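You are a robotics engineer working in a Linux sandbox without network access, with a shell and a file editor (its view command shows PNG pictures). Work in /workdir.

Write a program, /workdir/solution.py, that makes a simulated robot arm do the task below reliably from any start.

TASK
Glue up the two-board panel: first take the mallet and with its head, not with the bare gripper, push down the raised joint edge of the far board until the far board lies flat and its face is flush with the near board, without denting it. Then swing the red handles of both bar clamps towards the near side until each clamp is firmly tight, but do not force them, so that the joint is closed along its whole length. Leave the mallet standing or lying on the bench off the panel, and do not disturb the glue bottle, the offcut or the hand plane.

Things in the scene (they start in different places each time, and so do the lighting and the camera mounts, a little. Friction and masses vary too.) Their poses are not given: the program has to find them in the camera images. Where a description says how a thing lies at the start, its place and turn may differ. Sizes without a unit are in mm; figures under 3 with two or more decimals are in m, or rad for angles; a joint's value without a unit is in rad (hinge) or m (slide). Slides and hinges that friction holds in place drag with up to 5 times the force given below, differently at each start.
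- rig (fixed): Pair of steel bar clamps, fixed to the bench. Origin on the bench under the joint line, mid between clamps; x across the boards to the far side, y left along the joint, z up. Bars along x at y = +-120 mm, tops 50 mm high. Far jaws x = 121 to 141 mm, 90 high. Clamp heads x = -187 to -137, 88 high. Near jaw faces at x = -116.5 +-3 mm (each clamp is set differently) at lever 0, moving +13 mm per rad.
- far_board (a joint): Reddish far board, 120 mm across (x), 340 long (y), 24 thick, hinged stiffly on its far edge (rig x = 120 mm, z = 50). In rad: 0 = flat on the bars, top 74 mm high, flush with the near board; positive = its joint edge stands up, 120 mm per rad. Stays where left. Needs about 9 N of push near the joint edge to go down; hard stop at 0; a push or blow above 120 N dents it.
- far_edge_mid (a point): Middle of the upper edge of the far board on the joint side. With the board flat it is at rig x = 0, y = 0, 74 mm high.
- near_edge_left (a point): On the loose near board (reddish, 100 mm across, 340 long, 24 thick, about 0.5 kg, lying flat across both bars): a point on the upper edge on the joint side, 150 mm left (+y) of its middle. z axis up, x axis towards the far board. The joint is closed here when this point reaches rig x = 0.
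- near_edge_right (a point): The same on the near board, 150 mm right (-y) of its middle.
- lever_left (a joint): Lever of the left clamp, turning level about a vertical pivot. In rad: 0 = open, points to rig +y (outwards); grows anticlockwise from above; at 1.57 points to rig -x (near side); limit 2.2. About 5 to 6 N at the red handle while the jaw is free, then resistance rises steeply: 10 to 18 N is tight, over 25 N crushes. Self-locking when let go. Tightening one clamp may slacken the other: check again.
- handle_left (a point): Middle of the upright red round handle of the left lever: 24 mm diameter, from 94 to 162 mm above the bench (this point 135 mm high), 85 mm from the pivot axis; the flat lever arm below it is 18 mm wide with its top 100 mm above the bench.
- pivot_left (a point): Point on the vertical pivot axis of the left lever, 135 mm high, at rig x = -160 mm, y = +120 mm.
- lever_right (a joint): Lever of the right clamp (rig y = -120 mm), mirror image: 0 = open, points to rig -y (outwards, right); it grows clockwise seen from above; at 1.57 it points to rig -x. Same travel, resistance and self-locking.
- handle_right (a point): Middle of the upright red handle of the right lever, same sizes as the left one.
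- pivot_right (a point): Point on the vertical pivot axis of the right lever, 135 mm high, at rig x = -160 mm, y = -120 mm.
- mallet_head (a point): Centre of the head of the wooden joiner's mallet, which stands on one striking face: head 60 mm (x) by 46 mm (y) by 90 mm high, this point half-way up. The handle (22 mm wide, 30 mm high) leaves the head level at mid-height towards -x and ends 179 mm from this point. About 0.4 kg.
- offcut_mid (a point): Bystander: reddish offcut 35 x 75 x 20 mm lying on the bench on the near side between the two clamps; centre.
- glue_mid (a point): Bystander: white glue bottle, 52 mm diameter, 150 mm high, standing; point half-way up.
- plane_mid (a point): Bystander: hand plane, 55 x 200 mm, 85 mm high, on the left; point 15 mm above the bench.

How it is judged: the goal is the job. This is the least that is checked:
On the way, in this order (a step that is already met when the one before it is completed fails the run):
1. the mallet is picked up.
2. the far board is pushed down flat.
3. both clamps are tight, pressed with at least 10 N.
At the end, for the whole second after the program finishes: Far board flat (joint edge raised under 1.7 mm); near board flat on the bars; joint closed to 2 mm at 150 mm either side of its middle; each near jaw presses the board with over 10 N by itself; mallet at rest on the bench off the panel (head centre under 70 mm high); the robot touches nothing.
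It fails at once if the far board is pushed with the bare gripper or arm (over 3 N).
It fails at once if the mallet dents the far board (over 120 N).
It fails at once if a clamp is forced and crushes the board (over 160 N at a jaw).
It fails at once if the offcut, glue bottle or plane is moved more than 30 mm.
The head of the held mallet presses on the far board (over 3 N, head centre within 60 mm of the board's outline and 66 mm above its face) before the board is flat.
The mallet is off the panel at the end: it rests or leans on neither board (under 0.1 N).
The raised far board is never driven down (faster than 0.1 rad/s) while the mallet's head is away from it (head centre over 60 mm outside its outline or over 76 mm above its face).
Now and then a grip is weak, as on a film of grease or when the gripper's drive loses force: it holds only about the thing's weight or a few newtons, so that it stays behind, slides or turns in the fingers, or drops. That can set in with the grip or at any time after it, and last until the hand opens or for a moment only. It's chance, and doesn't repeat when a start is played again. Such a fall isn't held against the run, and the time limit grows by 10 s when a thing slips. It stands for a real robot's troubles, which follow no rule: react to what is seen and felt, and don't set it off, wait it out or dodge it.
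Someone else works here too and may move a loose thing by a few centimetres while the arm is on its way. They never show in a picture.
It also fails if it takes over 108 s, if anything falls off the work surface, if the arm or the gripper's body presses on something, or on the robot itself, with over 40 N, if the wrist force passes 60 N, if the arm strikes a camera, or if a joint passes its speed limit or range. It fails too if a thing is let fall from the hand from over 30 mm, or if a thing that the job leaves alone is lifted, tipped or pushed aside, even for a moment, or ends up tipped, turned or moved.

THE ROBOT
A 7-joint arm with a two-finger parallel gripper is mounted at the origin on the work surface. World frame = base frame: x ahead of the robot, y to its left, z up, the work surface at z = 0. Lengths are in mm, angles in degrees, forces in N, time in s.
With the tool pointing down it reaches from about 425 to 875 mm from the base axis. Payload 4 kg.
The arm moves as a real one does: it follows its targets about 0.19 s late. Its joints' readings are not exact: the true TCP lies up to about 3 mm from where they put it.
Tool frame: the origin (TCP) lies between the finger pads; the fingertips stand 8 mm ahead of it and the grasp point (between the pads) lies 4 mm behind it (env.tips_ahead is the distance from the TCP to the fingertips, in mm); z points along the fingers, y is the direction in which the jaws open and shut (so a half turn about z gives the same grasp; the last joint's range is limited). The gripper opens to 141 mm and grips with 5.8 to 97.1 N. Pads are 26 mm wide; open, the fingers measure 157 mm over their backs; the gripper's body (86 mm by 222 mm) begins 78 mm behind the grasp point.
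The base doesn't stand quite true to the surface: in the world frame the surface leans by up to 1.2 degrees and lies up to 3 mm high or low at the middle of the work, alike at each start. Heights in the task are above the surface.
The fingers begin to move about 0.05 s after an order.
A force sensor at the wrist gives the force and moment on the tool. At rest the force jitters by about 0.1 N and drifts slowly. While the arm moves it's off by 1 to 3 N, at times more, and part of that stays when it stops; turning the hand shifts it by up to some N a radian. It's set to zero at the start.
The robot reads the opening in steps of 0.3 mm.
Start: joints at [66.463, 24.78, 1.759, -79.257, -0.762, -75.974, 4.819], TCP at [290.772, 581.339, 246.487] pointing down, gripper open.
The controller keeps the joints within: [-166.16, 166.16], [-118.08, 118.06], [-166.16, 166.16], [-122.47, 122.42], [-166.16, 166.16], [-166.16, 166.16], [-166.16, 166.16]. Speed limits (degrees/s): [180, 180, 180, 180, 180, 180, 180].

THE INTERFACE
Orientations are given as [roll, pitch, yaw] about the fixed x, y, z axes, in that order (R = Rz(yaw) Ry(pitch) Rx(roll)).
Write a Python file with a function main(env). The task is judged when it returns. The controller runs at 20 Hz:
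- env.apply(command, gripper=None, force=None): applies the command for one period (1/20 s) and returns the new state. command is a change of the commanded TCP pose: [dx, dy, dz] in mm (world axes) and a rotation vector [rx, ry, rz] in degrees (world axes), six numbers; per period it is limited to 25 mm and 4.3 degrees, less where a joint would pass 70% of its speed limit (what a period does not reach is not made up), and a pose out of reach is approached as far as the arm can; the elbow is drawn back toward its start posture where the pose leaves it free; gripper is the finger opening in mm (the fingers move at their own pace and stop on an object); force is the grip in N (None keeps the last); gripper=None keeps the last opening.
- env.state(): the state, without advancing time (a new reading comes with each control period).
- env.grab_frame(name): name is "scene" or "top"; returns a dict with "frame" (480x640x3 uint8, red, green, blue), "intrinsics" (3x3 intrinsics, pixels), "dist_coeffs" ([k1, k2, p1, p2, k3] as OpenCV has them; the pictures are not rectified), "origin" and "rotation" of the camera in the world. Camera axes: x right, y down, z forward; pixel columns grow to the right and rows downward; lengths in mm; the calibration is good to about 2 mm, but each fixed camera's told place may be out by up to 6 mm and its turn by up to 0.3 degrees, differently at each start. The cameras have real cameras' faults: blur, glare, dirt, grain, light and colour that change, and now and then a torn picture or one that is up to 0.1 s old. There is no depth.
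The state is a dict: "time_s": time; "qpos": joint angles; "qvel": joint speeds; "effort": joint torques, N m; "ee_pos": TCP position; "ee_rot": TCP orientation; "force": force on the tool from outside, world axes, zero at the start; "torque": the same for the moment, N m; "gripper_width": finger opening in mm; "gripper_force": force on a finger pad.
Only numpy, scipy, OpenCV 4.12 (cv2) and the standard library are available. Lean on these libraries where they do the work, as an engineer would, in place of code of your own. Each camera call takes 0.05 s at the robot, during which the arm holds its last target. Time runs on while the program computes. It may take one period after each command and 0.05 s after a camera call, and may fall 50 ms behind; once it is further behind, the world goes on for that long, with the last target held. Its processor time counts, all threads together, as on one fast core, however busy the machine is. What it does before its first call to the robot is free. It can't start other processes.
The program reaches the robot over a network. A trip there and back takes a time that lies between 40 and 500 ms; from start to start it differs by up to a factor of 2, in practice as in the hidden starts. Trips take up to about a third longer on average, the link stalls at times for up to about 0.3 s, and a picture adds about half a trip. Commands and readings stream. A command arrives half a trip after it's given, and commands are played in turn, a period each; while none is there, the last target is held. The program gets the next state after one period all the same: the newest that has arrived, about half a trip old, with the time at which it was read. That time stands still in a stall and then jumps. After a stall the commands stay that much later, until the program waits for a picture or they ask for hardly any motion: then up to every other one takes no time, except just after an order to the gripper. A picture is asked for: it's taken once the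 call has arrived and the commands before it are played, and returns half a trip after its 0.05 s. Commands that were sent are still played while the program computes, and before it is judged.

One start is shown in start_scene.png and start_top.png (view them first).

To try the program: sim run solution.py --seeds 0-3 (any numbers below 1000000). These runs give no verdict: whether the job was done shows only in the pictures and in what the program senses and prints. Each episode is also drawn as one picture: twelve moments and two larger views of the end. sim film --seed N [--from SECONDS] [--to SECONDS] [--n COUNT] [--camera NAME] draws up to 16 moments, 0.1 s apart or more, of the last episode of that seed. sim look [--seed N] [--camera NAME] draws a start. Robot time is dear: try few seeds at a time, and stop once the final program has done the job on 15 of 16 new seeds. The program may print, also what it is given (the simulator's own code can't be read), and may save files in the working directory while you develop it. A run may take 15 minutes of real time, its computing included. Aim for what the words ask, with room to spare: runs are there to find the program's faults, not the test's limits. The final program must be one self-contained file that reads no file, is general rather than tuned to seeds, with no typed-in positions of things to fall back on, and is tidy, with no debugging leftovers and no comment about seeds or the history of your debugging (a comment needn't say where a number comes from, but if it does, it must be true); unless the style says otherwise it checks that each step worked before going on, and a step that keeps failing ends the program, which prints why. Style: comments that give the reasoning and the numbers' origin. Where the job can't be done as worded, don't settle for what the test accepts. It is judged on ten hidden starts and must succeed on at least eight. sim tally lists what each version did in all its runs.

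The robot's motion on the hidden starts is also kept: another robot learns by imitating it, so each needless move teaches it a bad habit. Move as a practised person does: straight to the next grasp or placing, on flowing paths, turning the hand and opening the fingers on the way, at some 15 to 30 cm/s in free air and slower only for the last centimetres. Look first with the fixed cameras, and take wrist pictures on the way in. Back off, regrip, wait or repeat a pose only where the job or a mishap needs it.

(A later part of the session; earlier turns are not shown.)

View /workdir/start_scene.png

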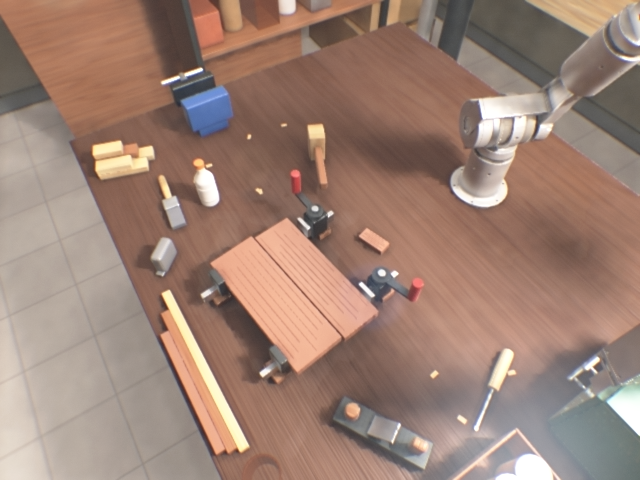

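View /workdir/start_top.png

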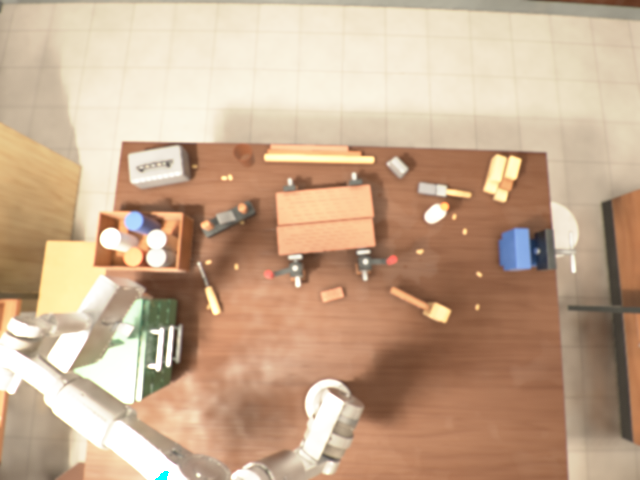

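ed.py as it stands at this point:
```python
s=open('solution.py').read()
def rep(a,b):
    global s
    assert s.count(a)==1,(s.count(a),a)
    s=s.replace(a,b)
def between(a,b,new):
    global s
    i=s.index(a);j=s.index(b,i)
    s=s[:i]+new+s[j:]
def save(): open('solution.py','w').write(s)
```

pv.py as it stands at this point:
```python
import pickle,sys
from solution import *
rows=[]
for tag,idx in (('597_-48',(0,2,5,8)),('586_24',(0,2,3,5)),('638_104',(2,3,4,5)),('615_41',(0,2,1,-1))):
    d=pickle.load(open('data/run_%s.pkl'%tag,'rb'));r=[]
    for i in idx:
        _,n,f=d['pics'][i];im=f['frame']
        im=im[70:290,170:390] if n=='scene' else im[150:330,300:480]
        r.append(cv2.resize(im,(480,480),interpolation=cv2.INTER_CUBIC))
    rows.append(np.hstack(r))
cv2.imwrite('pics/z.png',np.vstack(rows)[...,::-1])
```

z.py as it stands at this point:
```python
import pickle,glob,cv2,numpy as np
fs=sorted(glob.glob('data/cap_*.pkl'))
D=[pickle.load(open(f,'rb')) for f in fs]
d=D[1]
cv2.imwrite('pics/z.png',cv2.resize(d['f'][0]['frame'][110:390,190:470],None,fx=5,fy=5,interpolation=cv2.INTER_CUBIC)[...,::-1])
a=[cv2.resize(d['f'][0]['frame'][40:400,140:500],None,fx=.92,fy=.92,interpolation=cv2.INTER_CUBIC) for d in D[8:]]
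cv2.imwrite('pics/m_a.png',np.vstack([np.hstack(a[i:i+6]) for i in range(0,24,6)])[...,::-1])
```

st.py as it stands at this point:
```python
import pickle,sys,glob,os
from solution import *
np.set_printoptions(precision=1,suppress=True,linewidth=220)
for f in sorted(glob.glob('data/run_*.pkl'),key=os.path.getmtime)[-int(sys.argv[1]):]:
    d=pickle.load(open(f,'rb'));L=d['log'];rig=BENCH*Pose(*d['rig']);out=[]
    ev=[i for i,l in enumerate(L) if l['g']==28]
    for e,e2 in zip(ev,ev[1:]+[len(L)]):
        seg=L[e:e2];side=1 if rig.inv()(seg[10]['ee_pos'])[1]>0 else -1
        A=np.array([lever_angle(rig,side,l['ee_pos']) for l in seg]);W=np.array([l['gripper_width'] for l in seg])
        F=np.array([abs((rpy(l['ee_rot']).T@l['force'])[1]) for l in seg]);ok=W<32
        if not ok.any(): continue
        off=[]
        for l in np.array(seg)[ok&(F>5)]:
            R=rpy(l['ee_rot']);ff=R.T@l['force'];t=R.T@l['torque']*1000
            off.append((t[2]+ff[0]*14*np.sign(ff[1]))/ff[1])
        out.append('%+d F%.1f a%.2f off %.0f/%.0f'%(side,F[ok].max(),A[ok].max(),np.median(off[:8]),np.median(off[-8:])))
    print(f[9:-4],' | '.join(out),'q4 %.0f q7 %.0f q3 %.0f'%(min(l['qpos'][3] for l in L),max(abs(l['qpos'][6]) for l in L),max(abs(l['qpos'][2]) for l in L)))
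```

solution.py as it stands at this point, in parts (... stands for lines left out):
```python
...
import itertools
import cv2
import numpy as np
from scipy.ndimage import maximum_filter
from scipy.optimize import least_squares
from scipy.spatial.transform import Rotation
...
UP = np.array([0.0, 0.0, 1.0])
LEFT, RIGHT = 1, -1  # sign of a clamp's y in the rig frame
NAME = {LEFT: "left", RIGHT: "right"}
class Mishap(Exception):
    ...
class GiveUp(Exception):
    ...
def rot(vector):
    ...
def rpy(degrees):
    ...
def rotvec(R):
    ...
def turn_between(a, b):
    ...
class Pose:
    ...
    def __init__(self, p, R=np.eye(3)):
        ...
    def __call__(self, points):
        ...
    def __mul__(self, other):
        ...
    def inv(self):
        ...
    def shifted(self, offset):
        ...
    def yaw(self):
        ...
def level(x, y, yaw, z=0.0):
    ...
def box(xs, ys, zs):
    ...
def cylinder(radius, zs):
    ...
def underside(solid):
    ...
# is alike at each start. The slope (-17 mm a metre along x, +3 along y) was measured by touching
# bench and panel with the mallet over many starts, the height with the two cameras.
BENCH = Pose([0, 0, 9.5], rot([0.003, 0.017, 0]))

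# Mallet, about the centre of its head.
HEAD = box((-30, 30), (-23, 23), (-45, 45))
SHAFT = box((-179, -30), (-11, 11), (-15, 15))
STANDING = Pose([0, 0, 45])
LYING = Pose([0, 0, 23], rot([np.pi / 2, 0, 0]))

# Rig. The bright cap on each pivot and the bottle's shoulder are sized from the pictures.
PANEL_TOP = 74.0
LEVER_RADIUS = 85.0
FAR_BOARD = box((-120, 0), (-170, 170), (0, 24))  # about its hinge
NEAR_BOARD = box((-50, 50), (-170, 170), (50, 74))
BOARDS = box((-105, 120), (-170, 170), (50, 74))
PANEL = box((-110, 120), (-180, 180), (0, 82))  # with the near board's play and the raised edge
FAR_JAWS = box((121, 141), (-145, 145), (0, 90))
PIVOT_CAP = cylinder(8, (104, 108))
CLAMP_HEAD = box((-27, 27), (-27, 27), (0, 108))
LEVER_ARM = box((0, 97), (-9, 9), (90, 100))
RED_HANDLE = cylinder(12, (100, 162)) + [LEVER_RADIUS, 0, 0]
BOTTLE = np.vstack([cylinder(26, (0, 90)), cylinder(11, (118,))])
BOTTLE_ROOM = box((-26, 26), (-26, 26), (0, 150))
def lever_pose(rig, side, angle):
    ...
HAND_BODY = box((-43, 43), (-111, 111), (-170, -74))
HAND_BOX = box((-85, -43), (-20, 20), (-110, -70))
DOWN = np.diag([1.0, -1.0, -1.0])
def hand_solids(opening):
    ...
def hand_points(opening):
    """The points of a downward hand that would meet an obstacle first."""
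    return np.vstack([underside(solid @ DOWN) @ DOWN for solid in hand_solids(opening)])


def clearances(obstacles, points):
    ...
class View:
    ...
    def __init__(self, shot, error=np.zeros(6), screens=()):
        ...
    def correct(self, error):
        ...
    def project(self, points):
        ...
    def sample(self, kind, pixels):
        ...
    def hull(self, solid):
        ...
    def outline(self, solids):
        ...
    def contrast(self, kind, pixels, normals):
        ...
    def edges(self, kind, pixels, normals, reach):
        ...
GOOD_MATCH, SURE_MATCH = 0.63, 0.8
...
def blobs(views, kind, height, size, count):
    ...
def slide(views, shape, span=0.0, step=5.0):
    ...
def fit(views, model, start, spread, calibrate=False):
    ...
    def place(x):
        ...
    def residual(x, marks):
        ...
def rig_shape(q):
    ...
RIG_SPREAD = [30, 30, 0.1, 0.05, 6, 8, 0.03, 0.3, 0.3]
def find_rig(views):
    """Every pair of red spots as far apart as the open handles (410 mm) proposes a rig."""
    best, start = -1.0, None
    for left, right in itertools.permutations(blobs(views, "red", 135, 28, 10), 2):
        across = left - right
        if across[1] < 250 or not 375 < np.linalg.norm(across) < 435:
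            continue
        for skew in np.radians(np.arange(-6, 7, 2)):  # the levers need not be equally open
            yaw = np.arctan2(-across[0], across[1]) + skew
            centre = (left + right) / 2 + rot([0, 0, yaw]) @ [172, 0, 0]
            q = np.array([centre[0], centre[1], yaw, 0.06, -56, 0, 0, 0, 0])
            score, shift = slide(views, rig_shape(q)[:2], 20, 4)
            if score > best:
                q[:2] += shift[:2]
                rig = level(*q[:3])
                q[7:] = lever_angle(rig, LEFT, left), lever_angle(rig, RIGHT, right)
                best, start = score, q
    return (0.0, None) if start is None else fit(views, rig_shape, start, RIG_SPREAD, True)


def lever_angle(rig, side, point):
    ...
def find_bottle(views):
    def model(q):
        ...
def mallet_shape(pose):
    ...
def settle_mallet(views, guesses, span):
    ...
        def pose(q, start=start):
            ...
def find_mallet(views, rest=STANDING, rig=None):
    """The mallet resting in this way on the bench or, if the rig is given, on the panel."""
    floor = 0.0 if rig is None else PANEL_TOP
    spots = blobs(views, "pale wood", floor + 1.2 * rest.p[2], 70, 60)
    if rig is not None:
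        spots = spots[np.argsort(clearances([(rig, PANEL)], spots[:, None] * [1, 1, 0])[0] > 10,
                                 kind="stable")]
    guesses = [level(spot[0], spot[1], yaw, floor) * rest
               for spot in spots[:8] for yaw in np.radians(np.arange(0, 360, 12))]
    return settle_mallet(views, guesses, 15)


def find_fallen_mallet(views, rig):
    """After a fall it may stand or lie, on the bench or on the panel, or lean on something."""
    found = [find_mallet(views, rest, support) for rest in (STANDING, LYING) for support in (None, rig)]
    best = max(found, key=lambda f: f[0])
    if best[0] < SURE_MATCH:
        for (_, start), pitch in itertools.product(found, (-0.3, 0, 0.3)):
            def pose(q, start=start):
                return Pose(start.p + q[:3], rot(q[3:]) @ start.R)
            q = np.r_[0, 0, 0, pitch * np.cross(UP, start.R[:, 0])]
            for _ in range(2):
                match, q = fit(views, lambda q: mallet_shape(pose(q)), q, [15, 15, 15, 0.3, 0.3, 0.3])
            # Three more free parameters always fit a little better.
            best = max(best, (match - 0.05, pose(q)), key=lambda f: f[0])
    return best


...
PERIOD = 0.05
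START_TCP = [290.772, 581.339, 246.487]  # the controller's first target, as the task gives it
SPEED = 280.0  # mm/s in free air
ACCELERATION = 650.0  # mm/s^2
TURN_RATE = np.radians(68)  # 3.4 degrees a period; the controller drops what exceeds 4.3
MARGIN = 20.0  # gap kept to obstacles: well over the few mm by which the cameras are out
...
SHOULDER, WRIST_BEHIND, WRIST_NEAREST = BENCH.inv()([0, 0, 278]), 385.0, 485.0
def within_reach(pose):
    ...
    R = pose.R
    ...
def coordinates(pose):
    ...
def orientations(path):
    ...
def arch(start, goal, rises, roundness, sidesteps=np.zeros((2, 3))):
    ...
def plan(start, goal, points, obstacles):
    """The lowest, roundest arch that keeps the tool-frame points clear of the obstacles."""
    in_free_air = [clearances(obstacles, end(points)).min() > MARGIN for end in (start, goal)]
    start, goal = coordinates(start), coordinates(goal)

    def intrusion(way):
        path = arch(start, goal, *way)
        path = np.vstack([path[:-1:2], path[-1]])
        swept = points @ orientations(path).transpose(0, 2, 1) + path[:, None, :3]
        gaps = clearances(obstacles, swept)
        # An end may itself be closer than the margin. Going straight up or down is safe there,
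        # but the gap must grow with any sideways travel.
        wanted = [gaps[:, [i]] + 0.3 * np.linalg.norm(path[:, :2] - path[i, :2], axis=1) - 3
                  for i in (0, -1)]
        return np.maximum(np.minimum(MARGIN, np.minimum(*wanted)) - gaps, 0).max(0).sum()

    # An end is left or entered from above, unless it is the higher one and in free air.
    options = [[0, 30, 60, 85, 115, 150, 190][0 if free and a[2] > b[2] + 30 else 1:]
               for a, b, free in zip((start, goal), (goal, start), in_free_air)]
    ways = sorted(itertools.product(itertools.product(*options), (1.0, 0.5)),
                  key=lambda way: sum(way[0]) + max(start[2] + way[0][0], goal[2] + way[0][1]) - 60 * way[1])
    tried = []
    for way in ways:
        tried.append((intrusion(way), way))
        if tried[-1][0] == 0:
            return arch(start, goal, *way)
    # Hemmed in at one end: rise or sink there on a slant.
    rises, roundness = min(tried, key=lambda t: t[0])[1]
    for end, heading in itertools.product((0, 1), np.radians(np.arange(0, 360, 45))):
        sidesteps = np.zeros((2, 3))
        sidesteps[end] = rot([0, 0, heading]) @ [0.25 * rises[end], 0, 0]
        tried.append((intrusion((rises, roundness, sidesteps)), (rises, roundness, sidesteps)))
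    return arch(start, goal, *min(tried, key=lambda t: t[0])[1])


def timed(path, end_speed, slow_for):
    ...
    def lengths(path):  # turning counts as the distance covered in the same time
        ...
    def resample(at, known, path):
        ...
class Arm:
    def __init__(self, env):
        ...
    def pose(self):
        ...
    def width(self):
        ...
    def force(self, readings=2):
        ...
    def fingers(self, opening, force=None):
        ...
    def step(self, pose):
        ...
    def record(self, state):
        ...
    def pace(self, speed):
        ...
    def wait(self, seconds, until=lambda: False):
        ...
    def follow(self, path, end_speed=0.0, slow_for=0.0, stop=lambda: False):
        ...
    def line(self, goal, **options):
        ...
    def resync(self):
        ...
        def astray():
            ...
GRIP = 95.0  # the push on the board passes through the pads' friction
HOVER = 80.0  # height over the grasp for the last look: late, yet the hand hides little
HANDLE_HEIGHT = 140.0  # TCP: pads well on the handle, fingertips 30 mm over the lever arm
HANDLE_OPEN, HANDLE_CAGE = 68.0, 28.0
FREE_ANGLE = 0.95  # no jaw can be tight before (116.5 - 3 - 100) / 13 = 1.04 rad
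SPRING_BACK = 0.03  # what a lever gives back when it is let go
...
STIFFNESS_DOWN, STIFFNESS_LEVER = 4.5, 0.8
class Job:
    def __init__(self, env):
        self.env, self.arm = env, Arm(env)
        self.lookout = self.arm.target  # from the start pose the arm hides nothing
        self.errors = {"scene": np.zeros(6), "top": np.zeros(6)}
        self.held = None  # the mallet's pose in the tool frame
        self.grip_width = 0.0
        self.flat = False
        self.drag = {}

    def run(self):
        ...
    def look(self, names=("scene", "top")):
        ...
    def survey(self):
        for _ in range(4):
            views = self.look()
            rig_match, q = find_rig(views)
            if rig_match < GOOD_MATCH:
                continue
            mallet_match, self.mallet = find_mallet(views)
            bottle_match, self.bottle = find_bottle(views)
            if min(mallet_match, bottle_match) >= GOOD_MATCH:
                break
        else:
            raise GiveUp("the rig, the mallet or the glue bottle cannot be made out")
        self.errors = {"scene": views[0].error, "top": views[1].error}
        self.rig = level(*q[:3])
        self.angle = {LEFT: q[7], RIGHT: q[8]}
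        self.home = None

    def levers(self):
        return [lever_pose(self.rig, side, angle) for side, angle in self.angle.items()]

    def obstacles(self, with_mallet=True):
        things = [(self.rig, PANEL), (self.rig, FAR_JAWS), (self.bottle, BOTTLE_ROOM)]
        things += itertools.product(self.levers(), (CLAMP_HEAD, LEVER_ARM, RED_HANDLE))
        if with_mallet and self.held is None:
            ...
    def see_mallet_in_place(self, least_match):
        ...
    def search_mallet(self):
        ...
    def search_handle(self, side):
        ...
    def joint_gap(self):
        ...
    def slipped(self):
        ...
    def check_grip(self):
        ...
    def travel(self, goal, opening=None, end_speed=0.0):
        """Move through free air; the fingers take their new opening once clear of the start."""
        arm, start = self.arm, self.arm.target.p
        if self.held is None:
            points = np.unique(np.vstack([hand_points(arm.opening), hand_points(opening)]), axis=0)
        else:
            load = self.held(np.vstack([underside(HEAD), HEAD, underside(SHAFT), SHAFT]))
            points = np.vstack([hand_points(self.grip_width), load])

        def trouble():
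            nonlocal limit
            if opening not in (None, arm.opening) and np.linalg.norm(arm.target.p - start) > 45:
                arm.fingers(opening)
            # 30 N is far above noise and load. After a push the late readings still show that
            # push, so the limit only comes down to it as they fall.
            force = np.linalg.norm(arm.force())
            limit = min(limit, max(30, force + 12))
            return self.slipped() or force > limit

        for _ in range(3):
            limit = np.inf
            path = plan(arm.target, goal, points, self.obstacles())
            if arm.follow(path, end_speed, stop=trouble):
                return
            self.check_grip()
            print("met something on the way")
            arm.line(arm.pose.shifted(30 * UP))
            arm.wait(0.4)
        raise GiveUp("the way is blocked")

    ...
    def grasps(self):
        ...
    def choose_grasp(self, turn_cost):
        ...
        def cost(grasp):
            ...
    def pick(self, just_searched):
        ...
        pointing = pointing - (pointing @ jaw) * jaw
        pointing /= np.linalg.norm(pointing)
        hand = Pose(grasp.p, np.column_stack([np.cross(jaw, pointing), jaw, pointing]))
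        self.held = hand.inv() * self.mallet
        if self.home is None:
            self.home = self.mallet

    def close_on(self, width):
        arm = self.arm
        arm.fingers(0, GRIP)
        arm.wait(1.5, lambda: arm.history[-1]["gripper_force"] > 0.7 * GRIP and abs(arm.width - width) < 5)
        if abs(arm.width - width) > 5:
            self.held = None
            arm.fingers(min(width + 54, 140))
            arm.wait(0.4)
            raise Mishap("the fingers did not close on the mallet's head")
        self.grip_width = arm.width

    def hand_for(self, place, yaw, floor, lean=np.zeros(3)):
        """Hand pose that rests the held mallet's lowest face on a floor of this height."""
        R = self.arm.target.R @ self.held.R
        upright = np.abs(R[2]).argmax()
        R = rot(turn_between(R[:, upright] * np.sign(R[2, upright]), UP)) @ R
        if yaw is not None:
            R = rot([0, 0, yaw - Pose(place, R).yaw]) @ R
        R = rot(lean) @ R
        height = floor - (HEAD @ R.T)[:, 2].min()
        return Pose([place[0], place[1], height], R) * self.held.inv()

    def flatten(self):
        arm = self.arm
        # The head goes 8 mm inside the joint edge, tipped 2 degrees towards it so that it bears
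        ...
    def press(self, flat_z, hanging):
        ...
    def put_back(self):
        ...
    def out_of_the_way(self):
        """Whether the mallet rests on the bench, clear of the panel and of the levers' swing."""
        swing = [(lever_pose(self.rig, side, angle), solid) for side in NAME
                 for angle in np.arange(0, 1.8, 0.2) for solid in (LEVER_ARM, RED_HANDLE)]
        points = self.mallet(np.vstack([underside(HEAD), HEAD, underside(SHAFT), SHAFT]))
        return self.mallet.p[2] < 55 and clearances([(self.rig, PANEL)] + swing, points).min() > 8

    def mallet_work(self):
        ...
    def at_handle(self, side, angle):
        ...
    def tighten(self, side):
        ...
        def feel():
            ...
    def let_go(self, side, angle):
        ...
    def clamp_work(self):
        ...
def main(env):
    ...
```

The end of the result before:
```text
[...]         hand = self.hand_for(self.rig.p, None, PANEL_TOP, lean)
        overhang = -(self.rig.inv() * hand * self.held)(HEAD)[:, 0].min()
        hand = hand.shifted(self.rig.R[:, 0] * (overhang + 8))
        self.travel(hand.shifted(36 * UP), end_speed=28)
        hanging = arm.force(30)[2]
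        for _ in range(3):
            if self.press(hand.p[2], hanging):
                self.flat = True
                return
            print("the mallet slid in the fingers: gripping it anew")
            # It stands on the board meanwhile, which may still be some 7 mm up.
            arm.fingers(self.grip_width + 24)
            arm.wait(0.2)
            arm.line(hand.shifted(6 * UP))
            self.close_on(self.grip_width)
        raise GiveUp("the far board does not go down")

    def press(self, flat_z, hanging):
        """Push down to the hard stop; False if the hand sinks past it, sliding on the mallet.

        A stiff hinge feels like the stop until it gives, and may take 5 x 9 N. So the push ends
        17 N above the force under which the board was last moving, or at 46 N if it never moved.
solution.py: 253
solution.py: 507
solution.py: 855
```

```bash
cd /workdir; python3 - <<'E'
from ed import *
between("    def close_on","    def hand_for",'''    def close_on(self, width):
        """Close on the head. A grip that the pads feel to be weak is not lifted but taken anew."""
        arm = self.arm
        for _ in range(3):
            arm.fingers(0, GRIP)
            arm.wait(1.5, lambda: arm.width < width + 5)
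            firm = arm.wait(0.4, lambda: arm.history[-1]["gripper_force"] > 0.7 * GRIP)
            if abs(arm.width - width) > 5:
                break
            if firm:
                self.grip_width = arm.width
                return
            arm.fingers(width + 24)
            arm.wait(1.0, lambda: arm.width > width + 10)
        self.held = None
        arm.fingers(min(width + 54, 140))
        arm.wait(0.4)
        raise Mishap("the fingers get no firm hold of the mallet's head")

''')
rep('''    return np.vstack([underside(solid @ DOWN) @ DOWN for solid in hand_solids(opening)])
''','''    body, side_box, *fingers = (underside(solid @ DOWN) @ DOWN for solid in hand_solids(opening))
    return np.vstack([body, side_box] + [tip - [0, 0, back] for tip in fingers for back in (0, 35)])
''')
rep('''    ways = sorted(itertools.product(itertools.product(*options), (1.0, 0.5)),
                  key=lambda way: sum(way[0]) + max(start[2] + way[0][0], goal[2] + way[0][1]) - 60 * way[1])
    tried = []
    for way in ways:
''','''
    def effort(way):
        rises, roundness = way
        return sum(rises) + max(start[2] + rises[0], goal[2] + rises[1]) - 60 * roundness

    tried = []
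    for way in sorted(itertools.product(itertools.product(*options), (1.0, 0.5)), key=effort):
''')
rep('''    if rig is not None:
        spots = spots[np.argsort(clearances([(rig, PANEL)], spots[:, None] * [1, 1, 0])[0] > 10,
                                 kind="stable")]
''','''    if rig is not None:  # spots over the panel first
        beside = clearances([(rig, PANEL)], spots[:, None] * [1, 1, 0])[0] > 10
        spots = spots[np.argsort(beside, kind="stable")]
''')
rep('''            centre = (left + right) / 2 + rot''','''            # Pivots are 160 mm before the joint and slightly open handles some 12 mm more. The
            # boards start from a small lift and a small gap, which the fit then corrects.
            centre = (left + right) / 2 + rot''')
rep('''        self.home = None

    def levers''','''
    def levers''')
rep('''        self.grip_width = 0.0
''','''        self.grip_width = 0.0
        self.home = None  # where the mallet was first picked up
        self.rig = self.mallet = self.bottle = self.angle = None  # set by survey()
''')
rep("        self.drag = {}\n","        self.drag = {}  # force that each lever took while its jaw was free\n")
rep('''            load = self.held(np.vstack([underside(HEAD), HEAD, underside(SHAFT), SHAFT]))
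            points = np.vstack([hand_points(self.grip_width), load])
''','''            points = np.vstack([hand_points(self.grip_width), self.held(MALLET_POINTS)])
''')
rep('''        points = self.mallet(np.vstack([underside(HEAD), HEAD, underside(SHAFT), SHAFT]))
''','''        points = self.mallet(MALLET_POINTS)
''')
rep("STANDING = Pose","MALLET_POINTS = np.vstack([underside(HEAD), HEAD, underside(SHAFT), SHAFT])\nSTANDING = Pose")
save()
E
awk 'length>105{print FNR": "$0}' solution.py; sed -n '/def press/,$p' solution.py
. mk.sh; mk "[('drop','back',36),('weak','lev',30),('weak','out',25),('drop','out',44),('drop','back',27)]"; sim run dev.py --seeds 45-51 | grep -v -E "drawn"
```

```text
255:         return offsets[best] + 0.5 * vertex, np.clip(b / 0.08, 0, 1) * (1 - self.sample("hidden", pixels))
    def press(self, flat_z, hanging):
        """Push down to the hard stop; False if the hand sinks past it, sliding on the mallet.

        A stiff hinge feels like the stop until it gives, and may take 5 x 9 N. So the push ends
        17 N above the force under which the board was last moving, or at 46 N if it never moved.
        """
        arm, trace = self.arm, []
        while True:
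            self.check_grip()
            z, push = arm.pose.p[2], arm.force()[2] - hanging
            trace.append((z, push))
            moving = [force for height, force in trace if height > z + 1.2 and force > 4]
            wanted = np.clip(moving[-1] + 17, 26, 46) if len(moving) > 2 else 46
            if push > wanted:
                break
            if z < flat_z - 8:
                return False
            # Slowing in proportion to the force still lacking leaves little overshoot as long as
            # the readings' delay (0.35 s, more in a stall) stays below the 0.9 s used here.
            speed = np.clip((wanted + 5 - push) / (STIFFNESS_DOWN * 0.9), 1.0, 9.0)
            if arm.target.p[2] > flat_z + 11 and push < 4:
                speed = 28
            arm.step(arm.target.shifted(-arm.pace(speed) * UP))
        print(f"far board on its stop, pressed with {push:.0f} N")
        # Where the stop was met tells how the mallet really sits in the hand.
        self.held = self.held.shifted(arm.target.R.T @ UP * (flat_z - z))
        arm.line(arm.target.shifted((z - arm.target.p[2] + 6) * UP), end_speed=60)
        return True

    def put_back(self):
        """Where it stood is known to be free, off the panel and out of the levers' way."""
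        arm = self.arm
        hand = self.hand_for(self.home.p, self.home.yaw, 0)
        self.travel(hand.shifted(24 * UP), end_speed=25)
        hanging = arm.force(30)[2]
        while arm.pose.p[2] > hand.p[2] - 6:  # any lower, a weak grip is sliding down the head
            self.check_grip()
            # At the expected height the bench taking the mallet's 4 N is proof enough. Higher up
            # that much could be the sensor's error in motion, or the mallet falling out.
            if arm.force()[2] - hanging > (4 if arm.pose.p[2] < hand.p[2] + 4 else 12):
                break
            speed = 25 if arm.target.p[2] > hand.p[2] + 3 else 7
            arm.step(arm.target.shifted(-arm.pace(speed) * UP))
        self.mallet, self.held = hand * self.held, None
        arm.fingers(self.grip_width + 44)
        arm.wait(1.0, lambda: arm.width > self.grip_width + 5)

    def out_of_the_way(self):
        """Whether the mallet rests on the bench, clear of the panel and of the levers' swing."""
        swing = [(lever_pose(self.rig, side, angle), solid) for side in NAME
                 for angle in np.arange(0, 1.8, 0.2) for solid in (LEVER_ARM, RED_HANDLE)]
        points = self.mallet(MALLET_POINTS)
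        return self.mallet.p[2] < 55 and clearances([(self.rig, PANEL)] + swing, points).min() > 8

    def mallet_work(self):
        for attempt in range(5):
            try:
                self.pick(just_searched=attempt > 0)
                if not self.flat:
                    self.flatten()
                self.put_back()
                return
            except Mishap as mishap:
                print(mishap)
                # If it stayed behind at the lift-off, one picture from here shows that.
                lifted = self.arm.target.p - self.mallet.p
                if not (lifted[2] > 90 and np.hypot(*lifted[:2]) < 200
                        and self.see_mallet_in_place(SURE_MATCH)):
                    self.search_mallet()
                if self.flat and self.out_of_the_way():
                    return
        raise GiveUp("the mallet cannot be handled")

    # ---- the clamps

    def at_handle(self, side, angle):
        """Hand round a handle, its jaws opening along the swing."""
        # Under load the hand ends some 2 mm inside its commanded arc (seen in the wrist moment).
        lever = lever_pose(self.rig, side, angle)
        return lever * Pose([LEVER_RADIUS + 2, 0, HANDLE_HEIGHT], rot([0, 0, np.pi]) @ DOWN)

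    def tighten(self, side):
        """Swing a lever until it is tight; returns the angle at which it was.

        The fingers enclose the handle with 2 mm of play each side rather than squeezing it, so an
        error in the pivot's place loads nothing and the force along the swing is the lever's own.
        """
        arm, start = self.arm, self.angle[side]
        self.travel(self.at_handle(side, start), HANDLE_OPEN)
        arrived = len(arm.history)
        arm.fingers(HANDLE_CAGE, GRIP)
        if start > FREE_ANGLE:  # resistance may come at once: know the force before pushing
            arm.wait(1.5, lambda: arm.width < HANDLE_CAGE + 6)
        else:
            arm.wait(0.2)

        def feel():
            """The lever's angle and the force along the swing, from the newest readings."""
            reached = lever_angle(self.rig, side, arm.pose.p)
            # The sensor's zero: while the fingers were closing the arm stood and touched nothing.
            idle = [state["force"] for state in arm.history[arrived:arrived + 40]
                    if HANDLE_CAGE + 12 < state["gripper_width"] < HANDLE_OPEN - 2]
            zero = np.median(idle, axis=0) @ BENCH.R if idle else np.zeros(3)
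            return reached, -side * (arm.force(3) - zero) @ lever_pose(self.rig, side, reached).R[:, 1]

        aim, speed, free = start, 0.0, []
        while True:
            reached, pull = feel()
            if start + 0.15 < reached < FREE_ANGLE:
                free.append(pull)
                self.drag[side] = np.median(free)
            drag = self.drag.get(side, 5.5)
            # Tight is 10 to 18 N with a drag of 5 to 6 N, but the drag may be higher: stop 6 N
            # above what this lever needed. The commands still under way add some 3 N.
            lacking = drag + 6 - pull
            if (aim > FREE_ANGLE and lacking < 0) or pull > 45:
                break
            missed = reached > 2.0 or (len(free) > 8 and np.median(free[-8:]) < 2)
            if missed or (reached > start + 0.15 and pull > 2 and arm.width > HANDLE_CAGE + 12):
                self.let_go(side, reached)
                raise Mishap(f"the fingers do not hold the {NAME[side]} handle")
            by_feel = np.clip((lacking + 1.5) / (STIFFNESS_LEVER * 0.45), 3, 22)
            braking = np.sqrt(by_feel ** 2 + 2 * 300 * max(FREE_ANGLE - aim, 0) * LEVER_RADIUS)
            speed = min(speed + 400 * PERIOD, braking, 95)
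            aim += arm.pace(speed) / LEVER_RADIUS
            arm.step(self.at_handle(side, aim))
        print(f"{NAME[side]} clamp: {pull:.1f} N at {reached:.2f} rad (free swing {drag:.1f} N)")
        self.let_go(side, reached - SPRING_BACK)
        if reached < FREE_ANGLE:
            raise GiveUp(f"the {NAME[side]} lever is stuck before the joint can be closed")
        return reached

    def let_go(self, side, angle):
        """The arm is sprung some 10 mm against the lever: ease back as the fingers open."""
        arm = self.arm
        self.angle[side] = angle - (arm.width - 24) / 2 / LEVER_RADIUS
        arm.fingers(HANDLE_OPEN)
        arm.line(self.at_handle(side, self.angle[side]))

    def clamp_work(self):
        # The right clamp is the nearer to the mallet. Each turn of one clamp may slacken the
        # other, so they are taken in turn until one comes tight about where it did before.
        side, tight_at = RIGHT, {}
        for _ in range(7):
            try:
                angle = self.tighten(side)
            except Mishap as mishap:
                print(mishap)
                self.search_handle(side)
                continue
            if angle - tight_at.get(side, -np.inf) < 0.06:
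                break
            tight_at[side], side = angle, -side
        else:
            raise GiveUp("the clamps do not stay tight")
        self.arm.line(self.arm.target.shifted(55 * UP))
        if self.joint_gap() > 2 and self.joint_gap() > 2:  # twice, as a picture may be torn
            raise GiveUp("the clamps are tight, but the joint is still open")


def main(env):
    try:
        Job(env).run()
    except (GiveUp, Mishap) as reason:
        print("stopped:", reason)
    else:
        print("done")
seed 45: ran (44.0 s, 0.37 s of it while the program computed)
  peaks (forces smoothed over 0.04 s; joint_speed as a share of its limit): {'wrist_N': 45.82, 'joint_speed': 0.55}
  printed:
    8.8 INJECT weak out 25 [ 543. -333.  256.]
    14.6 the mallet slid in the fingers: gripping it anew
    18.4 far board on its stop, pressed with 46 N
    29.1 right clamp: 13.3 N at 1.37 rad (free swing 7.0 N)
    36.2 left clamp: 13.2 N at 1.42 rad (free swing 7.1 N)
    40.7 right clamp: 13.1 N at 1.38 rad (free swing 7.0 N)
    41.9 done
    tag 657_-30
seed 46: ran (51.73 s, 0.38 s of it while the program computed)
  peaks (forces smoothed over 0.04 s; joint_speed as a share of its limit): {'wrist_N': 24.14, 'joint_speed': 0.55}
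  printed:
    14.8 far board on its stop, pressed with 26 N
    24.7 INJECT weak lev 30 [ 409. -157.  140.]
    28.0 the fingers do not hold the right handle
    37.5 right clamp: 13.8 N at 1.36 rad (free swing 6.8 N)
    44.0 left clamp: 13.2 N at 1.36 rad (free swing 6.4 N)
    48.4 right clamp: 13.1 N at 1.35 rad (free swing 6.8 N)
    49.6 done
    tag 644_7
seed 47: ran (45.3 s, 1.44 s of it while the program computed)
  peaks (forces smoothed over 0.04 s; joint_speed as a share of its limit): {'wrist_N': 25.02, 'joint_speed': 0.55}
  printed:
    13.9 far board on its stop, pressed with 27 N
    15.4 INJECT drop back 27 [ 559. -342.  177.]
    16.3 the mallet slipped out of the fingers
    30.4 right clamp: 14.1 N at 1.31 rad (free swing 7.2 N)
    37.2 left clamp: 14.1 N at 1.29 rad (free swing 7.5 N)
    42.0 right clamp: 13.3 N at 1.31 rad (free swing 7.2 N)
    43.2 done
    tag 615_-51
seed 48: ran (44.01 s, 1.26 s of it while the program computed)
  peaks (forces smoothed over 0.04 s; joint_speed as a share of its limit): {'wrist_N': 24.29, 'joint_speed': 0.57}; upsets: ['mallet was moved 16 mm at 3.8 s']
  printed:
    14.5 far board on its stop, pressed with 26 N
    16.2 INJECT drop back 27 [ 535. -187.  261.]
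    17.0 the mallet slipped out of the fingers
    30.1 right clamp: 12.9 N at 1.50 rad (free swing 6.7 N)
    36.3 left clamp: 12.5 N at 1.28 rad (free swing 6.1 N)
    40.8 right clamp: 13.0 N at 1.53 rad (free swing 6.7 N)
    42.0 done
    tag 587_41
seed 49: ran (52.65 s, 1.43 s of it while the program computed)
  peaks (forces smoothed over 0.04 s; joint_speed as a share of its limit): {'wrist_N': 25.38, 'joint_speed': 0.54}; upsets: ['mallet was moved 26 mm at 4.6 s']
  printed:
    14.1 far board on its stop, pressed with 26 N
    15.7 INJECT drop back 27 [ 567. -239.  179.]
    16.4 the mallet slipped out of the fingers
    37.8 right clamp: 12.0 N at 1.34 rad (free swing 5.9 N)
    45.3 left clamp: 12.5 N at 1.58 rad (free swing 6.5 N)
    49.6 right clamp: 12.6 N at 1.36 rad (free swing 5.9 N)
    50.7 done
    tag 622_21
seed 50: ran (46.58 s, 1.38 s of it while the program computed)
  peaks (forces smoothed over 0.04 s; joint_speed as a share of its limit): {'wrist_N': 25.18, 'joint_speed': 0.56}
  printed:
    7.5 the mallet slipped out of the fingers
    17.3 far board on its stop, pressed with 26 N
    18.8 INJECT drop back 27 [ 537. -164.  237.]
    19.5 the mallet slipped out of the fingers
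    32.4 right clamp: 12.9 N at 1.43 rad (free swing 6.8 N)
    39.5 left clamp: 11.6 N at 1.51 rad (free swing 5.5 N)
    43.5 right clamp: 13.5 N at 1.42 rad (free swing 6.8 N)
    44.7 done
    tag 626_68
seed 51: ran (44.38 s, 1.21 s of it while the program computed)
  peaks (forces smoothed over 0.04 s; joint_speed as a share of its limit): {'wrist_N': 25.76, 'joint_speed': 0.59}
  printed:
    13.5 far board on its stop, pressed with 26 N
    15.5 INJECT drop back 36 [ 457. -301.  222.]
    16.2 the mallet slipped out of the fingers
    29.8 right clamp: 12.3 N at 1.51 rad (free swing 6.2 N)
    37.2 left clamp: 12.3 N at 1.60 rad (free swing 6.0 N)
    41.3 right clamp: 12.9 N at 1.51 rad (free swing 6.2 N)
    42.5 done
    tag 595_15
7 run
```

```bash
cd /workdir; python3 - <<'E'
from ed import *
rep('''        return offsets[best] + 0.5 * vertex, np.clip(b / 0.08, 0, 1) * (1 - self.sample("hidden", pixels))
''','''        trust = np.clip(b / 0.08, 0, 1) * (1 - self.sample("hidden", pixels))
        return offsets[best] + 0.5 * vertex, trust
''')
rep('''        # Under load the hand ends''','''        # Under load the hand ends''')
save()
import pickle,cv2,numpy as np
ims=[cv2.resize(pickle.load(open('data/run_%s.pkl'%t,'rb'))['pics'][-1][2]['frame'][60:400,150:490],None,fx=1.8,fy=1.8,interpolation=cv2.INTER_CUBIC) for t in ('657_-30','615_-51','587_41','622_21','626_68','595_15')]
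cv2.imwrite('pics/z.png',np.vstack([np.hstack(ims[:3]),np.hstack(ims[3:])])[...,::-1])
E
sim run solution.py --seeds 1000-1015 > final.txt; grep -v drawn final.txt
```

View /workdir/pics/z.png

```text
seed 1000: ran (39.38 s, 0.35 s of it while the program computed)
  peaks (forces smoothed over 0.04 s; joint_speed as a share of its limit): {'wrist_N': 26.6, 'joint_speed': 0.56}; upsets: ['mallet was moved 30 mm at 4.1 s']
  printed:
    far board on its stop, pressed with 27 N
    right clamp: 13.2 N at 1.21 rad (free swing 5.8 N)
    left clamp: 15.8 N at 1.57 rad (free swing 9.2 N)
    right clamp: 12.3 N at 1.21 rad (free swing 5.8 N)
    done
seed 1001: ran (39.13 s, 0.46 s of it while the program computed)
  peaks (forces smoothed over 0.04 s; joint_speed as a share of its limit): {'wrist_N': 24.97, 'joint_speed': 0.56}; upsets: ['mallet was moved 31 mm at 4.8 s']
  printed:
    far board on its stop, pressed with 26 N
    right clamp: 13.5 N at 1.25 rad (free swing 7.5 N)
    left clamp: 14.0 N at 1.49 rad (free swing 6.9 N)
    right clamp: 13.6 N at 1.25 rad (free swing 7.5 N)
    done
seed 1002: ran (39.63 s, 0.33 s of it while the program computed)
  peaks (forces smoothed over 0.04 s; joint_speed as a share of its limit): {'wrist_N': 23.34, 'joint_speed': 0.57}
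  printed:
    far board on its stop, pressed with 26 N
    right clamp: 13.7 N at 1.57 rad (free swing 7.6 N)
    left clamp: 13.0 N at 1.56 rad (free swing 6.6 N)
    right clamp: 14.1 N at 1.58 rad (free swing 7.6 N)
    done
seed 1003: ran (43.07 s, 0.35 s of it while the program computed)
  peaks (forces smoothed over 0.04 s; joint_speed as a share of its limit): {'wrist_N': 28.26, 'joint_speed': 0.58}; upsets: ['mallet was moved 34 mm at 3.8 s']
  printed:
    the mallet slipped out of the fingers
    far board on its stop, pressed with 26 N
    right clamp: 13.6 N at 1.62 rad (free swing 7.4 N)
    left clamp: 13.1 N at 1.21 rad (free swing 6.7 N)
    right clamp: 14.1 N at 1.64 rad (free swing 7.4 N)
    done
seed 1004: ran (38.0 s, 0.38 s of it while the program computed)
  peaks (forces smoothed over 0.04 s; joint_speed as a share of its limit): {'wrist_N': 25.91, 'joint_speed': 0.54}; upsets: ['mallet was moved 32 mm at 4.2 s']
  printed:
    far board on its stop, pressed with 27 N
    right clamp: 13.3 N at 1.19 rad (free swing 6.5 N)
    left clamp: 12.8 N at 1.42 rad (free swing 6.7 N)
    right clamp: 12.5 N at 1.20 rad (free swing 6.5 N)
    done
seed 1005: ran (39.58 s, 0.3 s of it while the program computed)
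  peaks (forces smoothed over 0.04 s; joint_speed as a share of its limit): {'wrist_N': 23.22, 'joint_speed': 0.55}
  printed:
    far board on its stop, pressed with 26 N
    right clamp: 13.1 N at 1.51 rad (free swing 6.7 N)
    left clamp: 12.6 N at 1.37 rad (free swing 6.5 N)
    right clamp: 14.2 N at 1.53 rad (free swing 6.7 N)
    done
seed 1006: ran (38.99 s, 0.28 s of it while the program computed)
  peaks (forces smoothed over 0.04 s; joint_speed as a share of its limit): {'wrist_N': 25.69, 'joint_speed': 0.57}; upsets: ['mallet was moved 27 mm at 4.6 s']
  printed:
    far board on its stop, pressed with 26 N
    right clamp: 11.9 N at 1.39 rad (free swing 5.7 N)
    left clamp: 12.8 N at 1.56 rad (free swing 6.3 N)
    right clamp: 12.3 N at 1.38 rad (free swing 5.7 N)
    done
seed 1007: ran (38.78 s, 0.38 s of it while the program computed)
  peaks (forces smoothed over 0.04 s; joint_speed as a share of its limit): {'wrist_N': 24.55, 'joint_speed': 0.54}; upsets: ['mallet was moved 19 mm at 3.9 s']
  printed:
    far board on its stop, pressed with 26 N
    right clamp: 11.6 N at 1.63 rad (free swing 5.5 N)
    left clamp: 12.6 N at 1.24 rad (free swing 6.5 N)
    right clamp: 11.9 N at 1.64 rad (free swing 5.5 N)
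    done
seed 1008: ran (38.42 s, 0.33 s of it while the program computed)
  peaks (forces smoothed over 0.04 s; joint_speed as a share of its limit): {'wrist_N': 25.85, 'joint_speed': 0.56}; upsets: ['mallet was moved 19 mm at 3.6 s']
  printed:
    far board on its stop, pressed with 26 N
    right clamp: 12.6 N at 1.45 rad (free swing 6.5 N)
    left clamp: 13.2 N at 1.37 rad (free swing 7.2 N)
    right clamp: 14.2 N at 1.49 rad (free swing 6.5 N)
    done
seed 1009: ran (37.34 s, 0.35 s of it while the program computed)
  peaks (forces smoothed over 0.04 s; joint_speed as a share of its limit): {'wrist_N': 24.79, 'joint_speed': 0.56}; upsets: ['mallet was moved 32 mm at 4.1 s']
  printed:
    far board on its stop, pressed with 26 N
    right clamp: 12.3 N at 1.43 rad (free swing 6.3 N)
    left clamp: 12.2 N at 1.23 rad (free swing 6.1 N)
    right clamp: 12.5 N at 1.44 rad (free swing 6.3 N)
    done
seed 1010: ran (39.48 s, 0.35 s of it while the program computed)
  peaks (forces smoothed over 0.04 s; joint_speed as a share of its limit): {'wrist_N': 26.3, 'joint_speed': 0.56}
  printed:
    far board on its stop, pressed with 27 N
    right clamp: 14.4 N at 1.25 rad (free swing 6.9 N)
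    left clamp: 12.4 N at 1.50 rad (free swing 6.2 N)
    right clamp: 12.9 N at 1.25 rad (free swing 6.9 N)
    done
seed 1011: ran (37.72 s, 0.29 s of it while the program computed)
  peaks (forces smoothed over 0.04 s; joint_speed as a share of its limit): {'wrist_N': 26.18, 'joint_speed': 0.53}; upsets: ['mallet was moved 32 mm at 3.8 s']
  printed:
    far board on its stop, pressed with 27 N
    right clamp: 12.9 N at 1.45 rad (free swing 6.3 N)
    left clamp: 13.9 N at 1.38 rad (free swing 7.7 N)
    right clamp: 12.7 N at 1.47 rad (free swing 6.3 N)
    done
seed 1012: ran (38.81 s, 0.4 s of it while the program computed)
  peaks (forces smoothed over 0.04 s; joint_speed as a share of its limit): {'wrist_N': 30.62, 'joint_speed': 0.55}
  printed:
    far board on its stop, pressed with 27 N
    right clamp: 12.7 N at 1.47 rad (free swing 6.0 N)
    left clamp: 12.1 N at 1.23 rad (free swing 5.5 N)
    right clamp: 12.4 N at 1.48 rad (free swing 6.0 N)
    done
seed 1013: ran (39.14 s, 0.31 s of it while the program computed)
  peaks (forces smoothed over 0.04 s; joint_speed as a share of its limit): {'wrist_N': 24.05, 'joint_speed': 0.53}; upsets: ['mallet was moved 30 mm at 4.1 s']
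  printed:
    far board on its stop, pressed with 26 N
    right clamp: 13.1 N at 1.29 rad (free swing 6.4 N)
    left clamp: 14.0 N at 1.38 rad (free swing 7.0 N)
    right clamp: 12.5 N at 1.29 rad (free swing 6.4 N)
    done
seed 1014: ran (38.74 s, 0.42 s of it while the program computed)
  peaks (forces smoothed over 0.04 s; joint_speed as a share of its limit): {'wrist_N': 23.76, 'joint_speed': 0.54}
  printed:
    far board on its stop, pressed with 26 N
    right clamp: 12.7 N at 1.32 rad (free swing 6.6 N)
    left clamp: 12.3 N at 1.56 rad (free swing 6.3 N)
    right clamp: 12.6 N at 1.32 rad (free swing 6.6 N)
    done
seed 1015: ran (39.28 s, 0.33 s of it while the program computed)
  peaks (forces smoothed over 0.04 s; joint_speed as a share of its limit): {'wrist_N': 24.55, 'joint_speed': 0.52}; upsets: ['mallet was moved 29 mm at 4.4 s']
  printed:
    far board on its stop, pressed with 26 N
    right clamp: 13.0 N at 1.41 rad (free swing 6.3 N)
    left clamp: 13.8 N at 1.44 rad (free swing 7.1 N)
    right clamp: 12.4 N at 1.40 rad (free swing 6.3 N)
    done
16 run
```

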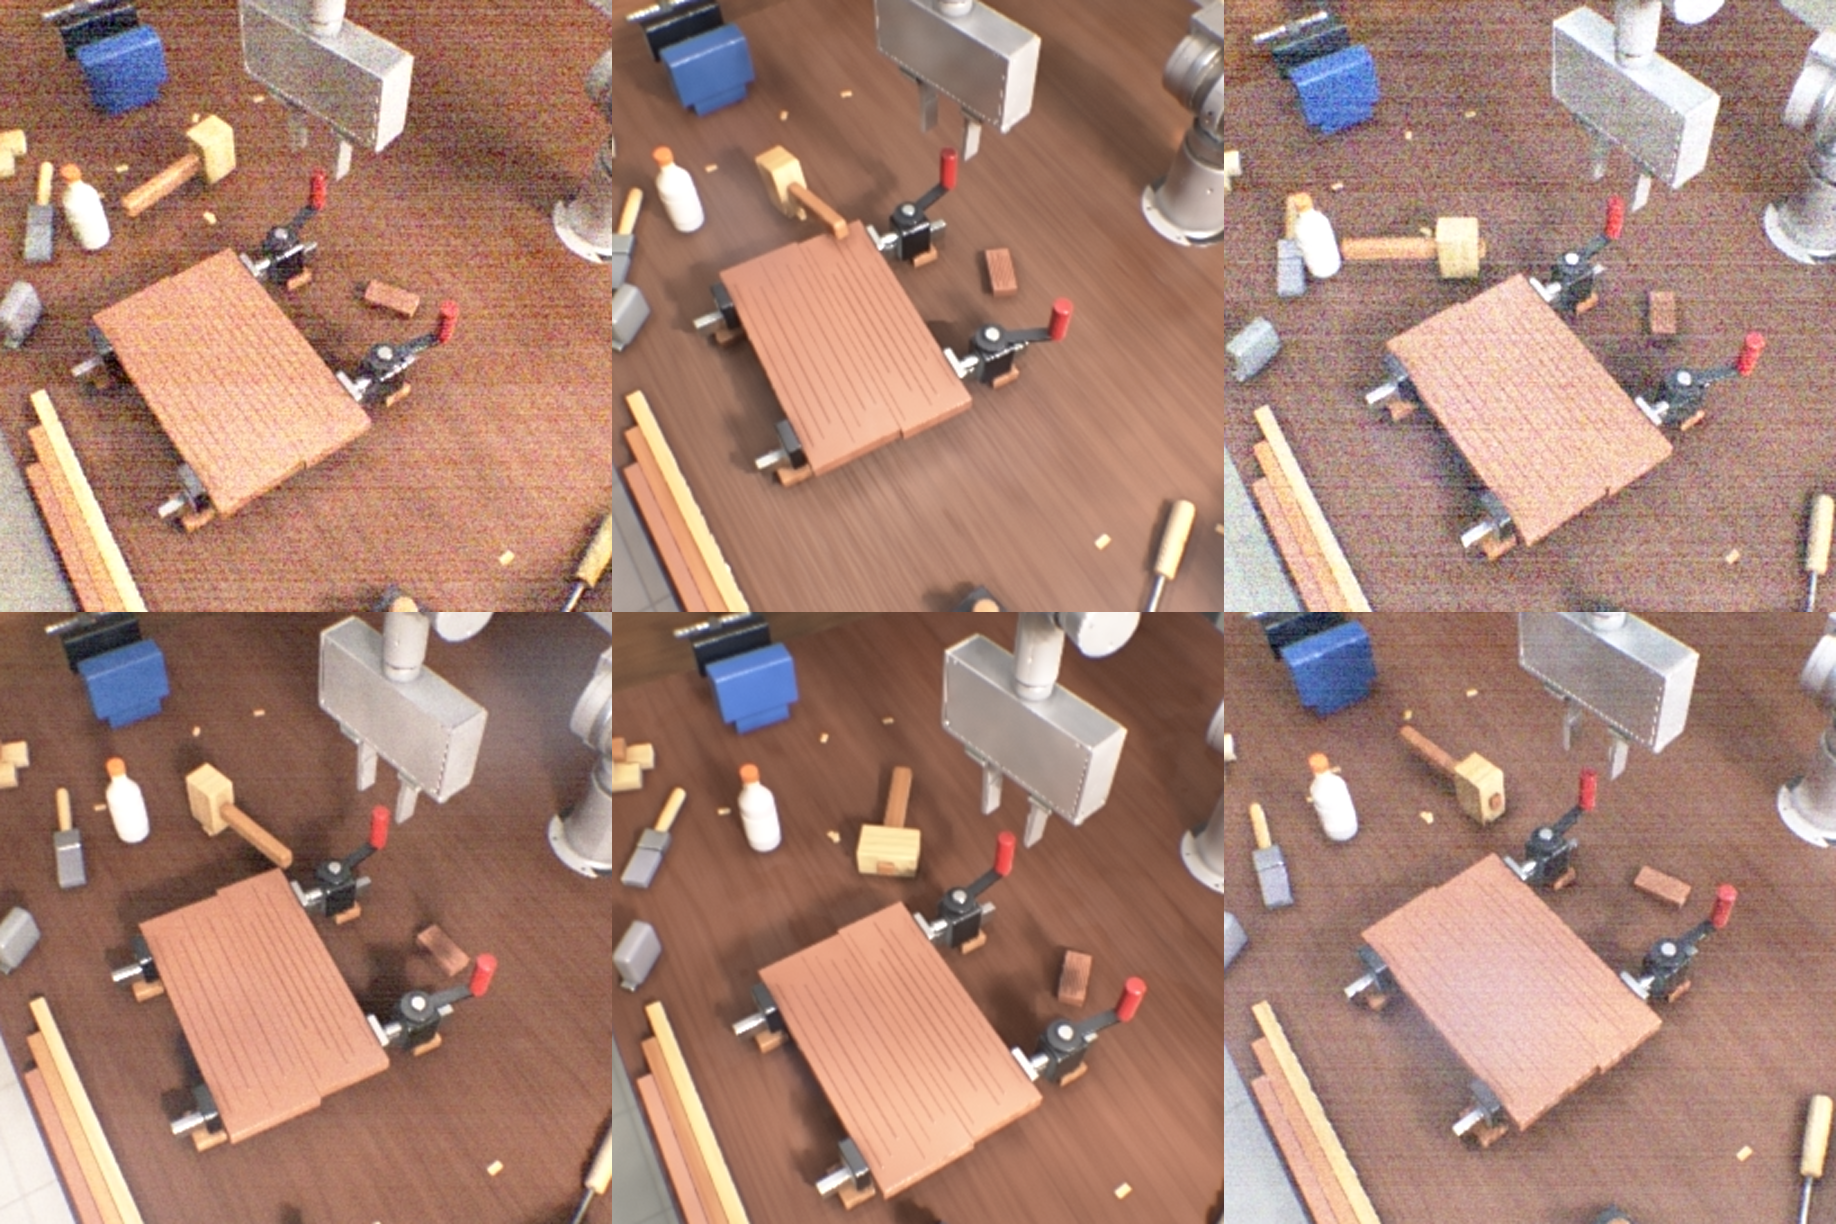

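```bash
cd /workdir; cat > fl.py <<'E'
import pickle,glob,time,sys
from solution import *
np.set_printoptions(precision=2,suppress=True,linewidth=220)
for f in sorted(glob.glob('data/run_*.pkl')):
    d=pickle.load(open(f,'rb'));P=d['pics']
    if f[9:-4] in('644_7','597_-48'): continue
    for i in range(3,len(P)):
        if P[i][1]=='top':
            vs=[View(p[2],d['errors'][p[1]]) for p in P[i-1:i+1]];rig=Pose(*d['rig'])
            r=[find_mallet(vs,a,b)[0] for a in (STANDING,LYING) for b in (None,rig)]
            t=time.time();s,m=find_fallen_mallet(vs,rig)
            print(f[9:-4],np.array(r),'%.2f'%s,m.p.round(),m.R[2],'gap %.0f plan %.0f'%(clearances([(rig,PANEL)],m(MALLET_POINTS))[0],clearances([(rig,PANEL)],m(MALLET_POINTS)*[1,1,0])[0]),'%.1fs'%(time.time()-t));break
E
OMP_NUM_THREADS=1 python3 fl.py; sed 's/if best\[0\] < SURE_MATCH:/if True:/' solution.py > /tmp/solution.py; cp fl.py /tmp/fl.py; OMP_NUM_THREADS=1 python3 /tmp/fl.py
```

```text
574_27 [0.58 0.95 0.54 0.61] 0.95 [ 521. -117.  119.] [0. 0. 1.] gap -8 plan 0 1.0s
586_24 [0.92 0.66 0.56 0.55] 0.92 [ 410. -334.   45.] [0. 0. 1.] gap 20 plan 20 1.0s
587_41 [0.9  0.57 0.65 0.35] 0.90 [ 540. -238.   45.] [0. 0. 1.] gap 61 plan 61 0.9s
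595_15 [0.95 0.49 0.55 0.36] 0.95 [ 462. -294.   45.] [0. 0. 1.] gap 79 plan 79 0.9s
612_40 [0.49 0.82 0.47 0.44] 0.82 [652.  -6. 119.] [0. 0. 1.] gap -8 plan 0 1.0s
615_-51 [0.62 0.54 0.57 0.44] 0.70 [912. -83.  29.] [0.14 0.06 0.99] gap 143 plan 143 1.2s
622_21 [0.63 0.54 0.52 0.54] 0.94 [ 570. -262.   50.] [-0.32 -0.02  0.95] gap -6 plan 0 1.2s
626_68 [0.75 0.56 0.99 0.64] 0.99 [ 490. -242.   23.] [0. 1. 0.] gap 73 plan 73 1.0s
627_111 [0.51 0.69 0.45 0.4 ] 0.71 [687. 113. 137.] [0.1  0.05 0.99] gap 6 plan 0 1.2s
629_83 [0.91 0.41 0.48 0.38] 0.91 [ 515. -224.   45.] [0. 0. 1.] gap 94 plan 94 0.9s
638_104 [0.62 0.29 0.85 0.42] 0.85 [ 648. -133.   23.] [0. 1. 0.] gap 21 plan 21 1.0s
650_-30 [0.5  0.93 0.53 0.52] 0.93 [708. -29. 119.] [0. 0. 1.] gap -8 plan 0 1.0s
663_100 [0.62 0.65 0.56 0.91] 0.91 [694.  37.  97.] [0. 1. 0.] gap -8 plan 0 1.0s
574_27 [0.58 0.95 0.54 0.61] 0.95 [ 521. -117.  119.] [0. 0. 1.] gap -8 plan 0 1.2s
586_24 [0.92 0.66 0.56 0.55] 0.92 [ 410. -334.   45.] [0. 0. 1.] gap 20 plan 20 1.3s
587_41 [0.9  0.57 0.65 0.35] 0.90 [ 540. -238.   45.] [0. 0. 1.] gap 61 plan 61 1.3s
595_15 [0.95 0.49 0.55 0.36] 0.95 [ 462. -294.   45.] [0. 0. 1.] gap 79 plan 79 1.3s
612_40 [0.49 0.82 0.47 0.44] 0.82 [652.  -6. 119.] [0. 0. 1.] gap -8 plan 0 1.2s
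615_-51 [0.62 0.54 0.57 0.44] 0.70 [912. -83.  29.] [0.14 0.06 0.99] gap 143 plan 143 1.3s
622_21 [0.63 0.54 0.52 0.54] 0.94 [ 570. -262.   50.] [-0.32 -0.02  0.95] gap -6 plan 0 1.3s
626_68 [0.75 0.56 0.99 0.64] 0.99 [ 490. -242.   23.] [0. 1. 0.] gap 73 plan 73 1.4s
627_111 [0.51 0.69 0.45 0.4 ] 0.71 [687. 113. 137.] [0.1  0.05 0.99] gap 6 plan 0 1.2s
629_83 [0.91 0.41 0.48 0.38] 0.91 [ 515. -224.   45.] [0. 0. 1.] gap 94 plan 94 1.3s
638_104 [0.62 0.29 0.85 0.42] 0.85 [ 648. -133.   23.] [0. 1. 0.] gap 21 plan 21 1.3s
650_-30 [0.5  0.93 0.53 0.52] 0.93 [708. -29. 119.] [0. 0. 1.] gap -8 plan 0 1.2s
663_100 [0.62 0.65 0.56 0.91] 0.91 [694.  37.  97.] [0. 1. 0.] gap -8 plan 0 1.3s
```

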